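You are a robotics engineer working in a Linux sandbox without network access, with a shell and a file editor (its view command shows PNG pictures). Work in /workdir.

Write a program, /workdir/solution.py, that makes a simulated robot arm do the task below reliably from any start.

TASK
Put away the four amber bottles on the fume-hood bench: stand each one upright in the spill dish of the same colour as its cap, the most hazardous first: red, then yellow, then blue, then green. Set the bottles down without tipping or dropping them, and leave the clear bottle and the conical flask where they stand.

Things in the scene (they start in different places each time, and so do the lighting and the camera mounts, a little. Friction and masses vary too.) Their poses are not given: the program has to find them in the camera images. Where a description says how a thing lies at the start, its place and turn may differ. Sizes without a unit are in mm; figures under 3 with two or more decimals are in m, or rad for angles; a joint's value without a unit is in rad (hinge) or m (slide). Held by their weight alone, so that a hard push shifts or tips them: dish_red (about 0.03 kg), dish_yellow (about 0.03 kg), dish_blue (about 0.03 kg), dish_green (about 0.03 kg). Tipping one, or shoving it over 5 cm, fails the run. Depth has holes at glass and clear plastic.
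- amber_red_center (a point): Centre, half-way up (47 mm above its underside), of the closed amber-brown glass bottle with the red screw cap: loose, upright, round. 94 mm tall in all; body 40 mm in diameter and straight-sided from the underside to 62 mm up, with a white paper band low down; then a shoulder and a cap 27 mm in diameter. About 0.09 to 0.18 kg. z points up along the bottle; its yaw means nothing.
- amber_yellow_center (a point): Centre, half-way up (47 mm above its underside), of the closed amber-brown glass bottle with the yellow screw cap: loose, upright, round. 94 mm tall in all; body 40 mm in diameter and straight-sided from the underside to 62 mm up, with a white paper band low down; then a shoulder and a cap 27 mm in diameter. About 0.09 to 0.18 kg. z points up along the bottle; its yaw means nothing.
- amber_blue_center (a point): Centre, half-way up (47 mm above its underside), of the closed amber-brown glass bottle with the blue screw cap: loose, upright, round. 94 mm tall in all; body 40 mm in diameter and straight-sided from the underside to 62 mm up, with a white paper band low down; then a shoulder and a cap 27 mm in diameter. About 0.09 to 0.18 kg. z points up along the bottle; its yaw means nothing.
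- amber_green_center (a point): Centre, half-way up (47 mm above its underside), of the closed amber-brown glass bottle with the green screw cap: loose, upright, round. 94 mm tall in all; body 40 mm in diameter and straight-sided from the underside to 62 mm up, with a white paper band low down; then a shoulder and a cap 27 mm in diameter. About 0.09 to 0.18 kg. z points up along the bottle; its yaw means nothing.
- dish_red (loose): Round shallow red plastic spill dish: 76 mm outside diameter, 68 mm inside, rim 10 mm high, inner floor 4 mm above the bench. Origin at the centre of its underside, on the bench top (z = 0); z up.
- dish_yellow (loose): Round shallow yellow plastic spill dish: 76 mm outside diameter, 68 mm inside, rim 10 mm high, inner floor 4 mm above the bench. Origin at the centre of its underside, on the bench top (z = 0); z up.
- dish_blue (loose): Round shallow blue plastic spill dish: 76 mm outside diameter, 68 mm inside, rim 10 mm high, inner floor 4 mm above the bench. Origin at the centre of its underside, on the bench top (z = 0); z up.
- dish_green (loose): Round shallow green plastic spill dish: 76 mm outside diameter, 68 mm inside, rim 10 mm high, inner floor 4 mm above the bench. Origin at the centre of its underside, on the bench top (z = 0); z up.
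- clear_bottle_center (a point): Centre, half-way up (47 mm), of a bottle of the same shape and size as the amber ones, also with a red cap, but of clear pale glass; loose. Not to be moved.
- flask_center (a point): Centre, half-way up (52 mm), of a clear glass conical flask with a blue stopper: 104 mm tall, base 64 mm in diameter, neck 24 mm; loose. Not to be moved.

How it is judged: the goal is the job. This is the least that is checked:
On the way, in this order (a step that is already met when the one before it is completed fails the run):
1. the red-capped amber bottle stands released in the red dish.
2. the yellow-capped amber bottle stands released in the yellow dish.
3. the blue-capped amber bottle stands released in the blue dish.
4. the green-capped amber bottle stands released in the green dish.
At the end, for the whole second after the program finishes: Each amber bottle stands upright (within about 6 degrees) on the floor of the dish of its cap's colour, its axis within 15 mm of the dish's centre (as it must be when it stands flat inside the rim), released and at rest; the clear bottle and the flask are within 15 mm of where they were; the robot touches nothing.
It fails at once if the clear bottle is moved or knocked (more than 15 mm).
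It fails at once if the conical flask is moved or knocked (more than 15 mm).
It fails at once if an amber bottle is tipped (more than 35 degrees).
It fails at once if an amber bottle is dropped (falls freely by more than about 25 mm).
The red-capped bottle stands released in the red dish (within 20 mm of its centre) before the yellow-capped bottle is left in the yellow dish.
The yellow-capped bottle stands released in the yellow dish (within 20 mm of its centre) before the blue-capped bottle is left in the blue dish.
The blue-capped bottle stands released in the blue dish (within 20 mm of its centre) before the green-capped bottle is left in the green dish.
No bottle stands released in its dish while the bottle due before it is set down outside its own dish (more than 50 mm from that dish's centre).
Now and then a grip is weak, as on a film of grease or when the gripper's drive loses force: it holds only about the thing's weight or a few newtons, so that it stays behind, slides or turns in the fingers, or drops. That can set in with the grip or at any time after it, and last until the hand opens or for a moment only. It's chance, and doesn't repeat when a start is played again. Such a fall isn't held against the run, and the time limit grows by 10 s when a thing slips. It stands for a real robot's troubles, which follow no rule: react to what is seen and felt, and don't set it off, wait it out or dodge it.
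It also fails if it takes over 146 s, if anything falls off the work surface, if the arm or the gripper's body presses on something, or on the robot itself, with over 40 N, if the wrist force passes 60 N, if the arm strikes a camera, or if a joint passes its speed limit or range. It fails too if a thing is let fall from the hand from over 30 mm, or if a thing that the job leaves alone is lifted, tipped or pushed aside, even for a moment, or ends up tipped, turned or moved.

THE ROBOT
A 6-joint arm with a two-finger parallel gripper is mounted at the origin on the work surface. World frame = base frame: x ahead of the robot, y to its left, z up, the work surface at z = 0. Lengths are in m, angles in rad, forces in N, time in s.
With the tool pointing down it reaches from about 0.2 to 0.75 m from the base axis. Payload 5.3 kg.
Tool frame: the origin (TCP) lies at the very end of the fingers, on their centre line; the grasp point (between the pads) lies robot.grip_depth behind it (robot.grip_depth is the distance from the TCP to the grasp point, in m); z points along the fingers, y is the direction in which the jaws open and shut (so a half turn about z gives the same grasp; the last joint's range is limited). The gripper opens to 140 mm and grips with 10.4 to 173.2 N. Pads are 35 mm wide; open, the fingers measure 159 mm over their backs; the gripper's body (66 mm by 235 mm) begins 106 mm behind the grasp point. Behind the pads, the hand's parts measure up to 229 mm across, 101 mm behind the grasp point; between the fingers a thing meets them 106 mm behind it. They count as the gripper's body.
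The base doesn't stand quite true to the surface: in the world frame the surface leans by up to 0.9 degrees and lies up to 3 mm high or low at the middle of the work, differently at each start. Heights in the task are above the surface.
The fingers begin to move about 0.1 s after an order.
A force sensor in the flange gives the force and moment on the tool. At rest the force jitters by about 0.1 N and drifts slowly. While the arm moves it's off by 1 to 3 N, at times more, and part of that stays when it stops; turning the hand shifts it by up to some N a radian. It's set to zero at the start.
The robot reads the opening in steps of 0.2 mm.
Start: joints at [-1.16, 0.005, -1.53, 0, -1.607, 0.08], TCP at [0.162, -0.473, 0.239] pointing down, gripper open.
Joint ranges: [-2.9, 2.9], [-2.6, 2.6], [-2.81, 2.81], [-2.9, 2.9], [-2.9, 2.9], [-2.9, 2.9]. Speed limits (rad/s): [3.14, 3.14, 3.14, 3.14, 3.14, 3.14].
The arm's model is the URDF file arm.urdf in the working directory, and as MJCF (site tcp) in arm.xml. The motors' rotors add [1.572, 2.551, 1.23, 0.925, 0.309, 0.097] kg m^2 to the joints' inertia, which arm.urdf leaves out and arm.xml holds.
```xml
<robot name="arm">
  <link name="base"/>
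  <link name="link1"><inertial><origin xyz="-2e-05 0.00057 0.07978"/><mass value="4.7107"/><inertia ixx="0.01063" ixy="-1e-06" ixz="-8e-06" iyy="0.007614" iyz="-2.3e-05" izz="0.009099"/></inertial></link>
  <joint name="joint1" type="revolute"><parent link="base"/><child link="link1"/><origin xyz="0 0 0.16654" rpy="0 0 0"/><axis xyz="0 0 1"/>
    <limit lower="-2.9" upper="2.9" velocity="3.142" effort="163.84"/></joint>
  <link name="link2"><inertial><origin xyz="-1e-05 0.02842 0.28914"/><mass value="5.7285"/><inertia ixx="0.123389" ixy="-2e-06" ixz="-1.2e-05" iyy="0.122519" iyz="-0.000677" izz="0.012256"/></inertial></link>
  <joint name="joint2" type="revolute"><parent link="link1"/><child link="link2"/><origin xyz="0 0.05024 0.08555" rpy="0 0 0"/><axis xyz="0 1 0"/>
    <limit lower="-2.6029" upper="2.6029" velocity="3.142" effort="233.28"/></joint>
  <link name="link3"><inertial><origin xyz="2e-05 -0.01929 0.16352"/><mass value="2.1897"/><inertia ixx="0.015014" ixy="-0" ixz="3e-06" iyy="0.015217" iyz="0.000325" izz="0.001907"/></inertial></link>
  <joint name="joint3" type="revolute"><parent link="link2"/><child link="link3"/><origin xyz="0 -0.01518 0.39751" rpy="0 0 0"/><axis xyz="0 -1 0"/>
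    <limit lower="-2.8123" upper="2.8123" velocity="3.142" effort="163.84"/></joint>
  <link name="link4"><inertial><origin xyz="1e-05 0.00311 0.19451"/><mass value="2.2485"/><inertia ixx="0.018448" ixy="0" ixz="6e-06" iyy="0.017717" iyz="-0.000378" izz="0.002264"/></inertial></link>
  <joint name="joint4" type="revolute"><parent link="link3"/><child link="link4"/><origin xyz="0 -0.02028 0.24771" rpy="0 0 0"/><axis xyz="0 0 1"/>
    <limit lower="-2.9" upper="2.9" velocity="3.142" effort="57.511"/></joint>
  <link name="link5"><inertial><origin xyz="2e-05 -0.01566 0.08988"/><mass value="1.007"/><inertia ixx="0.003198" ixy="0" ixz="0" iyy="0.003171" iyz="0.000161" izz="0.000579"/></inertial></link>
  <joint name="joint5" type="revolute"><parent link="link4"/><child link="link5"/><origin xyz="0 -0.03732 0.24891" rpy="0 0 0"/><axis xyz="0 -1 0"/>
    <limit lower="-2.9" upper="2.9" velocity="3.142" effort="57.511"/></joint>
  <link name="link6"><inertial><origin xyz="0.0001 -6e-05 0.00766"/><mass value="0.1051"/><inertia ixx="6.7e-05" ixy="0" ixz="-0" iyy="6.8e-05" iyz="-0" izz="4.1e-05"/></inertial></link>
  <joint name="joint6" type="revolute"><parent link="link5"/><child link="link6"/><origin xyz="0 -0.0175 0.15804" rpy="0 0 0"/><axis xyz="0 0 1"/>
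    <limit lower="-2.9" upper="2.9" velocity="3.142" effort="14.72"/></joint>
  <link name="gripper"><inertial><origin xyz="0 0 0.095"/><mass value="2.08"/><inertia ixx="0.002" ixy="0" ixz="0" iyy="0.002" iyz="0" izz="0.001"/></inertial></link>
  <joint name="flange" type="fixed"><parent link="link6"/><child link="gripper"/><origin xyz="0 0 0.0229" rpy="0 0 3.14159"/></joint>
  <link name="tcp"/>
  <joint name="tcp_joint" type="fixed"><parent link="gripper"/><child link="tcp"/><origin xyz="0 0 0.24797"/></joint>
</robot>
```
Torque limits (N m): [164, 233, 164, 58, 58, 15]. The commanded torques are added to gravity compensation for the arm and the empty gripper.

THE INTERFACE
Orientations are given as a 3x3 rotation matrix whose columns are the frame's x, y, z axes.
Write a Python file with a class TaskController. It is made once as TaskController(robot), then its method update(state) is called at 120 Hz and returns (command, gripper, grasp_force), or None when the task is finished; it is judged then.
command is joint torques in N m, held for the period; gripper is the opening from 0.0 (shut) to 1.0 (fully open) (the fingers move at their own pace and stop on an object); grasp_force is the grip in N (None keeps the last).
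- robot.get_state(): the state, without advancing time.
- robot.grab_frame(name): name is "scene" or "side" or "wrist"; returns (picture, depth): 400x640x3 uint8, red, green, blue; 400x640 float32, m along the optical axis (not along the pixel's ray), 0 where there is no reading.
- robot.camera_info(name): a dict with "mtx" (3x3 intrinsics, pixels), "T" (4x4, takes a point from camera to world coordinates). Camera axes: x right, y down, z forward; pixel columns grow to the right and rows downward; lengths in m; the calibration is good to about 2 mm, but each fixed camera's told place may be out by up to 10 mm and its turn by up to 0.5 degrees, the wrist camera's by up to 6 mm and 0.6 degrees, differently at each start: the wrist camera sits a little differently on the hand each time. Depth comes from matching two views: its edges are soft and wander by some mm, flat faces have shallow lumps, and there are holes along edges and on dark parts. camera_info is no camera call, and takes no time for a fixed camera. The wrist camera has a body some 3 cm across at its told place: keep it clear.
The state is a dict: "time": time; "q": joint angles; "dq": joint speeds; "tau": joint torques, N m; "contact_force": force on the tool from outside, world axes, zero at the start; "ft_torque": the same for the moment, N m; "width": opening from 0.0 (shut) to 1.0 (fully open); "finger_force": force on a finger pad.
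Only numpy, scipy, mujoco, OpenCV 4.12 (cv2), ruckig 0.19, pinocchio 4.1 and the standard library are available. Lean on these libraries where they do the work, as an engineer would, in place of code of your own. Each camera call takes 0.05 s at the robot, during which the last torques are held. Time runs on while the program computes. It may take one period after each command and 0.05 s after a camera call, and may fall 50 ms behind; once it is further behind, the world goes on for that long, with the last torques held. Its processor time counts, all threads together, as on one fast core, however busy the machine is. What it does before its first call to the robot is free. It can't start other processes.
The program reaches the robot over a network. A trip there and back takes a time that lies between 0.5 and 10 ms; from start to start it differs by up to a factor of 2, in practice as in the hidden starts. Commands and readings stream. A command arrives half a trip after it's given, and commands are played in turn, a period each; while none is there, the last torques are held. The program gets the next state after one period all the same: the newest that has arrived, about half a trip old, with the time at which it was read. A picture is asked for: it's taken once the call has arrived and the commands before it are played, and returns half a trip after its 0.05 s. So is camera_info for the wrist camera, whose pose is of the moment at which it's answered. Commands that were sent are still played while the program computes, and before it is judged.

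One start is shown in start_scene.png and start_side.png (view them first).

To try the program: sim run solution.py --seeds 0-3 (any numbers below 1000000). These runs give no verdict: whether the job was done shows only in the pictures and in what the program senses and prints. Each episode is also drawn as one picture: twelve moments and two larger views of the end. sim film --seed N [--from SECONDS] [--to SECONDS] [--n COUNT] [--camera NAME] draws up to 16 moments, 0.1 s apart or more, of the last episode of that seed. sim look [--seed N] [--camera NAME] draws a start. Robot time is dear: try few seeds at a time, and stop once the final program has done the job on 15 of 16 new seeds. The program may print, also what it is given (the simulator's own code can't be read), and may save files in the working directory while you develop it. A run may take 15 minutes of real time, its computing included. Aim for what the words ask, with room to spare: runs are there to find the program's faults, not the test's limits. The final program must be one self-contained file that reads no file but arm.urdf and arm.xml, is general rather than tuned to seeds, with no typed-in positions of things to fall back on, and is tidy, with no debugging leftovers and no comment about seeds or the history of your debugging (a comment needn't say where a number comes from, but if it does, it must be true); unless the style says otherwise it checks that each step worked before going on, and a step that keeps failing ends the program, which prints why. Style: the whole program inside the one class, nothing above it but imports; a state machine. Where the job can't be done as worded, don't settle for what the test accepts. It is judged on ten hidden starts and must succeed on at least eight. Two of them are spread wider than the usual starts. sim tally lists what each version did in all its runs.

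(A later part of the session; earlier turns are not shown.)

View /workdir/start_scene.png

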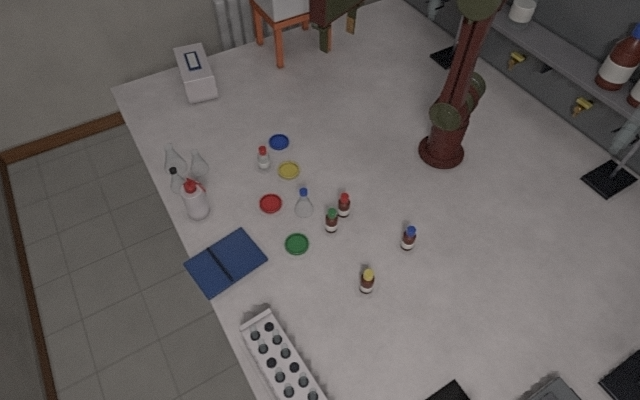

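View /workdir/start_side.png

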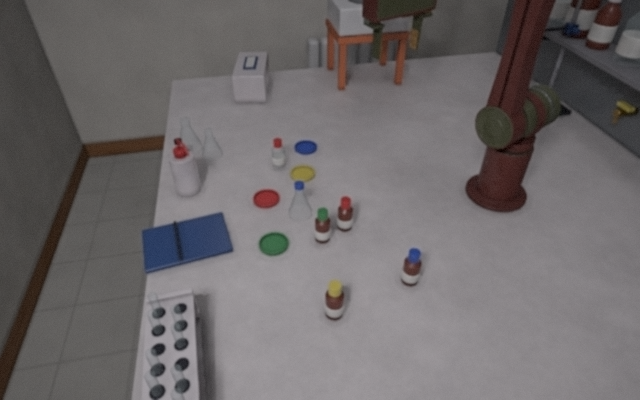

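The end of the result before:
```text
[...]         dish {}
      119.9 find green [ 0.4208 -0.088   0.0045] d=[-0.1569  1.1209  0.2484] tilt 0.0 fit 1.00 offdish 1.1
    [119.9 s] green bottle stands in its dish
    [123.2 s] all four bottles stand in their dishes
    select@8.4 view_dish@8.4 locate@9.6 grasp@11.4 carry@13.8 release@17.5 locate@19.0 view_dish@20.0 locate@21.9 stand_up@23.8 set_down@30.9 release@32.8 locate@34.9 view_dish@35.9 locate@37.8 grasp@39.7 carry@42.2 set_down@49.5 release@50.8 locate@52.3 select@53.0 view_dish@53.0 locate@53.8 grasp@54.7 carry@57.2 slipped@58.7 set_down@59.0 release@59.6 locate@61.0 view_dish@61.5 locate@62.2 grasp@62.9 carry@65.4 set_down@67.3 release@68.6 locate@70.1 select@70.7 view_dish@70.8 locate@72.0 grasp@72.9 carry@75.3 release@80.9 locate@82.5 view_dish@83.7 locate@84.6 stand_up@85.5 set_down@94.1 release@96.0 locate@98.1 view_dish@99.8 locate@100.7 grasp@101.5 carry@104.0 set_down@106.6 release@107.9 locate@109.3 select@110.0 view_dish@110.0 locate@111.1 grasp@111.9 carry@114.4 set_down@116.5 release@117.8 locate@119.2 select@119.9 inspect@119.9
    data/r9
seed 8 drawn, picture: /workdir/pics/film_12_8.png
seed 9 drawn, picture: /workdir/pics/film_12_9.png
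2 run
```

```bash
cd /workdir; sim film --seed 9 --from 85.5 --to 99 --n 12 --camera side
```

View /workdir/pics/film_12_9.png

```text
picture: /workdir/pics/part_0_9.png
```

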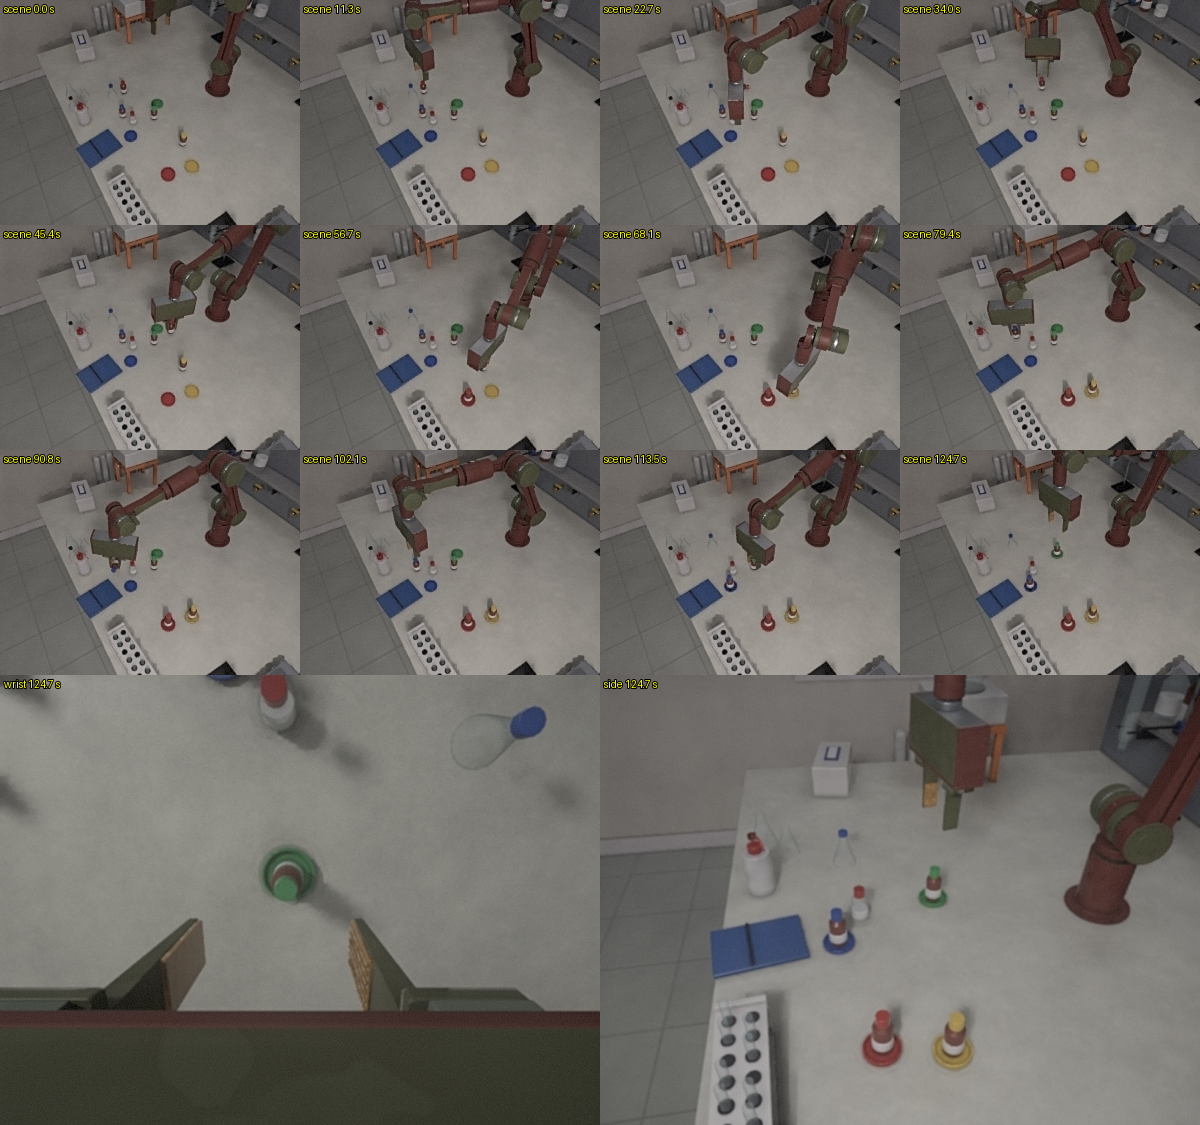

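View /workdir/pics/part_0_9.png

```bash
cd /workdir; mk(){ (cat solution.py devtail.py; sed "s/PLANX/$1/" inj.py) > $2; }
mk "dict(red=('loose',.085,.0402),yellow=('loose',.07,.0402),blue=('loose',.055,.0402),green=('loose',.10,.0402))" inj2.py
sim run inj2.py --seeds 10-11 | grep -v 'dish {}'
```

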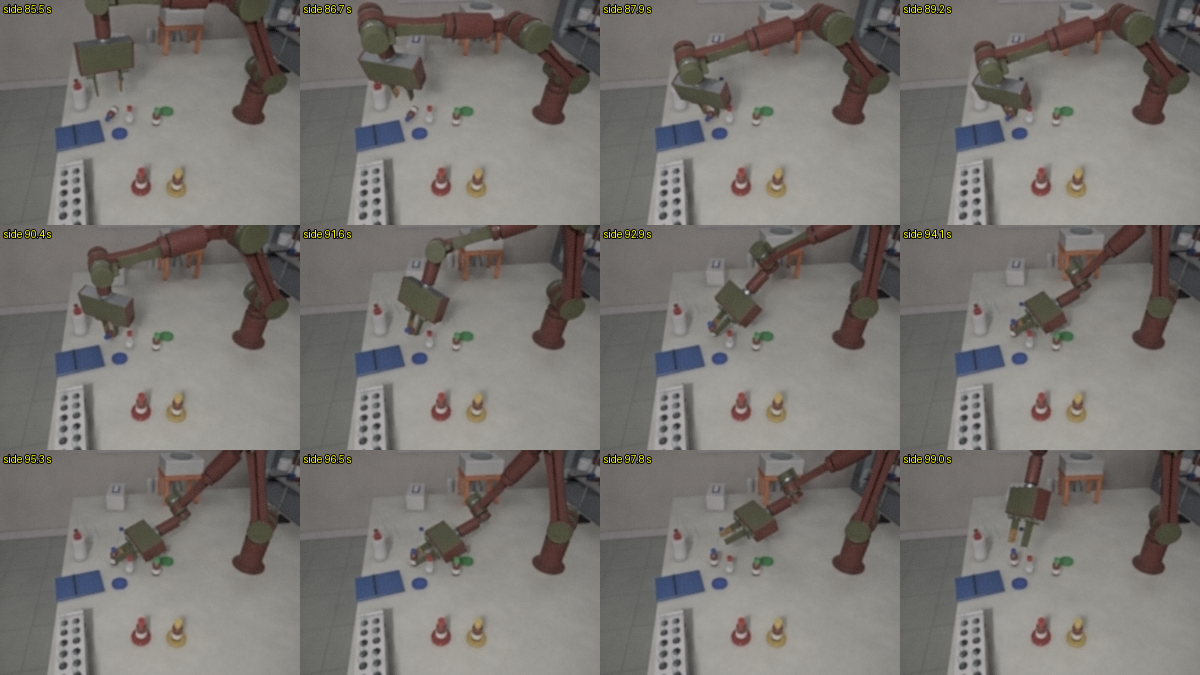

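```text
seed 10: ran (109.28 s, 0.83 s of it while the program computed)
  peaks (forces smoothed over 0.04 s; joint_speed as a share of its limit): {'wrist_N': 8.69, 'joint_speed': 0.61}
  printed:
    ['ccccc-red', 'bbbbb-blue', 'dddd-red', 'bbbb-red', 'ddddd-blue', 'bbbb-green', 'dddd-green', 'bb-yellow', 'ff-blue', 'ddd-yellow']
    cal mm [ 2.909  -2.0078 -1.83  ] deg [-0.0032  0.2793  0.2892] bench [ 0.0104 -0.0056  0.9999 -0.0055] n [3, 5, 6, 9, 7, 3, 5] glass [(array([0.4196, 0.1163]), 5), (array([ 0.5978, -0.2741]), 4)]
        dish {'red': array([0.2, 0.6])}
      10.8 find red [ 0.6196 -0.096  -0.0004] d=[-1.2481 -1.389  -0.41  ] tilt 0.0 fit 1.00 offdish 216.5
      path z 0.047 n 26 clr 0.042
    [ 15.0 s] INJECT loose
    [ 15.5 s] the grip on the red bottle is slipping
        dish {'red': array([-6.9, -8.7])}
      18.3 find red [ 0.4597 -0.1728 -0.0003] d=[-1.7051  0.6509  2.6867] tilt 0.0 fit 1.00 offdish 58.1
      path z 0.047 n 9 clr 0.044
        dish {'red': array([-0.3,  0.3])}
      25.7 find red [ 0.4312 -0.2228  0.0036] d=[-0.7435  0.9936  0.1094] tilt 0.0 fit 1.00 offdish 0.8
    [ 25.7 s] red bottle stands in its dish
        dish {'yellow': array([-0.3,  1.8])}
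      28.8 find yellow [ 0.476   0.029  -0.0002] d=[ 0.0504 -3.4148 -0.205 ] tilt 0.0 fit 1.00 offdish 346.9
      path z 0.047 n 46 clr 0.046
    [ 34.8 s] INJECT loose
    [ 35.4 s] the grip on the yellow bottle is slipping
        dish {'yellow': array([ 0.2, -0.3])}
      39.0 find yellow [0.6023 0.2956 0.0198] d=[  9.8071 -31.0538  22.8024] tilt 90.6 fit 1.00 offdish 66.3
    [ 39.0 s] yellow bottle lies on its side
      40.5 find yellow [0.6011 0.2973 0.02  ] d=[-1.253   1.7661  0.173 ] tilt 90.3 fit 1.00 offdish 64.2
      plan 0.02 [ 0.311  -0.9504 -0.0053] (array([-0.2211,  0.6756, -0.7034]), array([0.6125, 0.2625, 0.0184]), array([-0.0051,  0.7395, -1.2314,  0.7471, -1.5128,  1.0727]), array([ 0.8368,  0.8246, -1.1275, -0.6516, -1.6337,  2.1977]))
    [ 44.1 s] no sound grip on the yellow bottle
      47.2 find yellow [0.6003 0.2976 0.02  ] d=[-0.7279  0.2786 -0.0016] tilt 90.4 fit 0.99 offdish 63.7
        dish {'yellow': array([ 0.1, -0.3])}
      48.8 find yellow [0.6    0.2978 0.0204] d=[-0.3249  0.2194  0.4458] tilt 90.8 fit 1.00 offdish 63.1
    [ 48.8 s] yellow bottle lies on its side
      49.2 find yellow [0.6003 0.2976 0.0204] d=[ 0.2669 -0.2014 -0.0278] tilt 90.7 fit 1.00 offdish 63.3
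      plan 0.02 [ 0.3124 -0.9499 -0.0126] (array([-0.2237,  0.6801, -0.6981]), array([0.6117, 0.2629, 0.0185]), array([-0.0076,  0.743 , -1.2302,  0.7522, -1.517 ,  1.068 ]), array([ 0.837 ,  0.8235, -1.1295, -0.6521, -1.6323,  2.1973]))
      60.7 find yellow [ 0.6236  0.2649 -0.0002] d=[-0.421   0.8936  1.6879] tilt 0.0 fit 1.00 offdish 102.1
        dish {'yellow': array([-0.2, -0.3])}
      62.2 find yellow [ 0.6238  0.2653 -0.0002] d=[ 0.2267  0.3805 -0.0835] tilt 0.0 fit 1.00 offdish 101.7
      path z 0.047 n 14 clr 0.039
        dish {'yellow': array([0.2, 0.7])}
      70.2 find yellow [0.5827 0.3578 0.0038] d=[ 0.1487 -0.4326  0.4925] tilt 0.0 fit 1.00 offdish 1.1
    [ 70.2 s] yellow bottle stands in its dish
        dish {'blue': array([-0.2,  0.2])}
      72.6 find blue [ 0.5295 -0.2566 -0.0004] d=[-0.8776  0.9205 -0.4044] tilt 0.0 fit 1.00 offdish 281.6
      path z 0.047 n 33 clr 0.030
    [ 77.8 s] INJECT loose
    [ 78.3 s] the grip on the blue bottle is slipping
        dish {'blue': array([ 0.7, -3.6])}
      81.0 find blue [ 0.6295 -0.0087  0.0063] d=[ 4.1755 -5.0133  0.6419] tilt 9.1 fit 1.00 offdish 14.1
      path z 0.047 n 5 clr 0.067
    [ 84.4 s] the grip on the blue bottle is slipping
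        dish {'blue': array([ 0.3, -0.4])}
      88.0 find blue [0.6252 0.0056 0.0035] d=[-0.2062  0.6995  1.1112] tilt 0.0 fit 1.00 offdish 1.3
    [ 88.0 s] blue bottle stands in its dish
        dish {'green': array([0.4, 0.3])}
      90.1 find green [ 0.5361  0.2258 -0.0003] d=[-0.3706 -0.1691 -0.3347] tilt 0.0 fit 1.00 offdish 116.7
      path z 0.047 n 15 clr 0.043
    [ 93.6 s] INJECT loose
    [ 94.1 s] the grip on the green bottle is slipping
        dish {'green': array([-0.4, -0.5])}
      96.9 find green [ 0.48    0.2379 -0.0003] d=[0.7481 0.4712 2.6939] tilt 0.0 fit 1.00 offdish 59.8
      path z 0.047 n 10 clr 0.053
        dish {'green': array([0. , 2.4])}
      104.4 find green [0.4208 0.2451 0.0036] d=[0.1548 0.3445 0.1442] tilt 0.0 fit 0.99 offdish 2.1
    [104.4 s] green bottle stands in its dish
    [107.8 s] all four bottles stand in their dishes
    select@8.5 view_dish@8.6 locate@9.8 grasp@10.8 carry@13.0 slipped@15.5 set_down@16.0 release@16.6 locate@17.9 grasp@18.3 carry@20.6 set_down@22.2 release@23.6 locate@25.0 select@25.7 view_dish@25.7 locate@27.5 grasp@28.8 carry@31.0 slipped@35.4 set_down@36.0 release@37.1 locate@38.5 stand_up@39.0 release@44.1 locate@46.2 view_dish@47.2 locate@48.0 stand_up@48.8 set_down@55.5 release@57.3 locate@59.3 view_dish@60.7 locate@61.5 grasp@62.2 carry@64.7 set_down@66.7 release@68.0 locate@69.5 select@70.2 view_dish@70.2 locate@71.5 grasp@72.6 carry@74.9 slipped@78.3 set_down@78.8 release@79.2 locate@80.6 grasp@81.0 carry@83.4 slipped@84.4 set_down@85.0 release@86.1 locate@87.6 select@88.0 view_dish@88.0 locate@89.3 grasp@90.1 carry@92.6 slipped@94.1 set_down@94.5 release@95.1 locate@96.5 grasp@96.9 carry@99.3 set_down@101.0 release@102.3 locate@103.8 select@104.4 inspect@104.4
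    data/r12
seed 11: ran (79.67 s, 0.52 s of it while the program computed)
  peaks (forces smoothed over 0.04 s; joint_speed as a share of its limit): {'wrist_N': 7.22, 'joint_speed': 0.61}
  printed:
    ['bb-blue', 'ddddd-blue', 'ddddd-green', 'bb-green', 'cccc-red', 'dddd-red', 'ddddd-yellow', 'bbb-red', 'ffff-blue', 'bb-yellow']
    cal mm [-0.7763 -2.3054 -7.6391] deg [ 0.0925 -0.4419 -0.0296] bench [-0.0056  0.005   1.      0.0036] n [3, 6, 7, 7, 6, 1, 6] glass [(array([ 0.6459, -0.035 ]), 4), (array([0.5015, 0.2939]), 5)]
        dish {'red': array([-0.6,  0.4])}
      10.4 find red [0.5434 0.1631 0.001 ] d=[ 0.5103 -2.8863  1.0048] tilt 0.0 fit 1.00 offdish 168.1
      path z 0.047 n 21 clr 0.039
    [ 14.2 s] INJECT loose
    [ 14.7 s] the grip on the red bottle is slipping
      19.4 find red [0.7763 0.172  0.0212] d=[144.3398  68.0249  24.2458] tilt 90.6 fit 1.00 offdish 163.6
        dish {'red': array([ 16.9, -11.6])}
      21.1 find red [0.777  0.1723 0.0204] d=[ 0.6624  0.3238 -0.8003] tilt 90.0 fit 1.00 offdish 163.0
    [ 21.1 s] red bottle lies on its side
      21.4 find red [0.7766 0.1721 0.0205] d=[-0.405  -0.267   0.1044] tilt 90.1 fit 1.00 offdish 162.5
      plan 0.02 [-0.6272  0.7789 -0.0018] (array([ 0.5325, -0.6613, -0.5284]), array([0.7524, 0.2022, 0.0209]), array([ 0.7656,  0.8414, -1.4045, -1.0802, -1.2989, -0.9382]), array([ 0.063 ,  0.9293, -0.7174,  0.4565, -1.8087, -2.148 ]))
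      33.4 find red [0.6696 0.1944 0.0012] d=[-2.4093  2.3584  4.1936] tilt 0.0 fit 1.00 offdish 156.9
        dish {'red': array([-0.1,  0.1])}
      35.2 find red [0.669  0.1948 0.001 ] d=[-0.5894  0.4406 -0.1881] tilt 0.0 fit 1.00 offdish 157.2
      path z 0.047 n 20 clr 0.037
        dish {'red': array([0.4, 0.8])}
      43.6 find red [0.6842 0.0384 0.0051] d=[-0.1561  0.0656  0.431 ] tilt 0.0 fit 1.00 offdish 0.9
    [ 43.6 s] red bottle stands in its dish
        dish {'yellow': array([-0.3,  0.5])}
      45.8 find yellow [0.4115 0.1899 0.0012] d=[ 1.0848 -0.7972  1.2042] tilt 0.0 fit 1.00 offdish 347.3
      path z 0.047 n 41 clr 0.043
    [ 51.5 s] INJECT loose
    [ 52.1 s] the grip on the yellow bottle is slipping
        dish {'yellow': array([1.8, 1. ])}
      55.6 find yellow [ 0.5634 -0.1038  0.0102] d=[-0.4612  0.3665 13.1491] tilt 15.2 fit 1.00 offdish 26.8
      path z 0.047 n 7 clr 0.042
        dish {'yellow': array([-2.4,  0.9])}
      63.4 find yellow [ 0.5894 -0.1083  0.0052] d=[-0.3937 -0.0864  1.1518] tilt 0.0 fit 1.00 offdish 2.3
    [ 63.4 s] yellow bottle stands in its dish
        dish {'blue': array([-0.2,  1.8])}
      65.4 find blue [ 0.5555 -0.4078  0.0009] d=[-0.4064 -0.5615  0.9344] tilt 0.0 fit 1.00 offdish 168.4
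      path z 0.047 n 20 clr 0.052
    [ 69.6 s] INJECT loose
    [ 70.2 s] the grip on the blue bottle is slipping
        dish {'blue': array([ 0.4, -1.8])}
      76.8 find blue [ 0.4682 -0.2304  0.0213] d=[-67.7632 -54.3805  24.2612] tilt 90.8 fit 1.00 offdish 82.5
    [ 76.8 s] blue bottle lies on its side
      78.2 find blue [ 0.4692 -0.2301  0.0212] d=[ 0.9348  0.2466 -0.0982] tilt 90.4 fit 1.00 offdish 81.6
      plan 0.01 [-0.2091  0.9779 -0.0077] None
    [ 78.2 s] giving up: no room to stand the blue bottle up
    select@8.3 view_dish@8.5 locate@9.5 grasp@10.4 carry@12.7 slipped@14.7 set_down@15.5 release@17.3 locate@18.8 view_dish@19.4 locate@20.1 stand_up@21.1 set_down@28.3 release@30.4 locate@32.4 view_dish@33.4 locate@34.3 grasp@35.2 carry@37.7 set_down@40.2 release@41.5 locate@42.9 select@43.6 view_dish@43.6 locate@44.5 grasp@45.8 carry@48.2 slipped@52.1 set_down@52.4 release@53.6 locate@55.0 grasp@55.6 carry@58.3 set_down@60.0 release@61.3 locate@62.7 select@63.4 view_dish@63.4 locate@64.4 grasp@65.4 carry@67.8 slipped@70.2 set_down@71.9 release@74.0 locate@75.7 stand_up@76.8
    data/r11
seed 10 drawn, picture: /workdir/pics/film_14_10.png
seed 11 drawn, picture: /workdir/pics/film_14_11.png
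2 run
```

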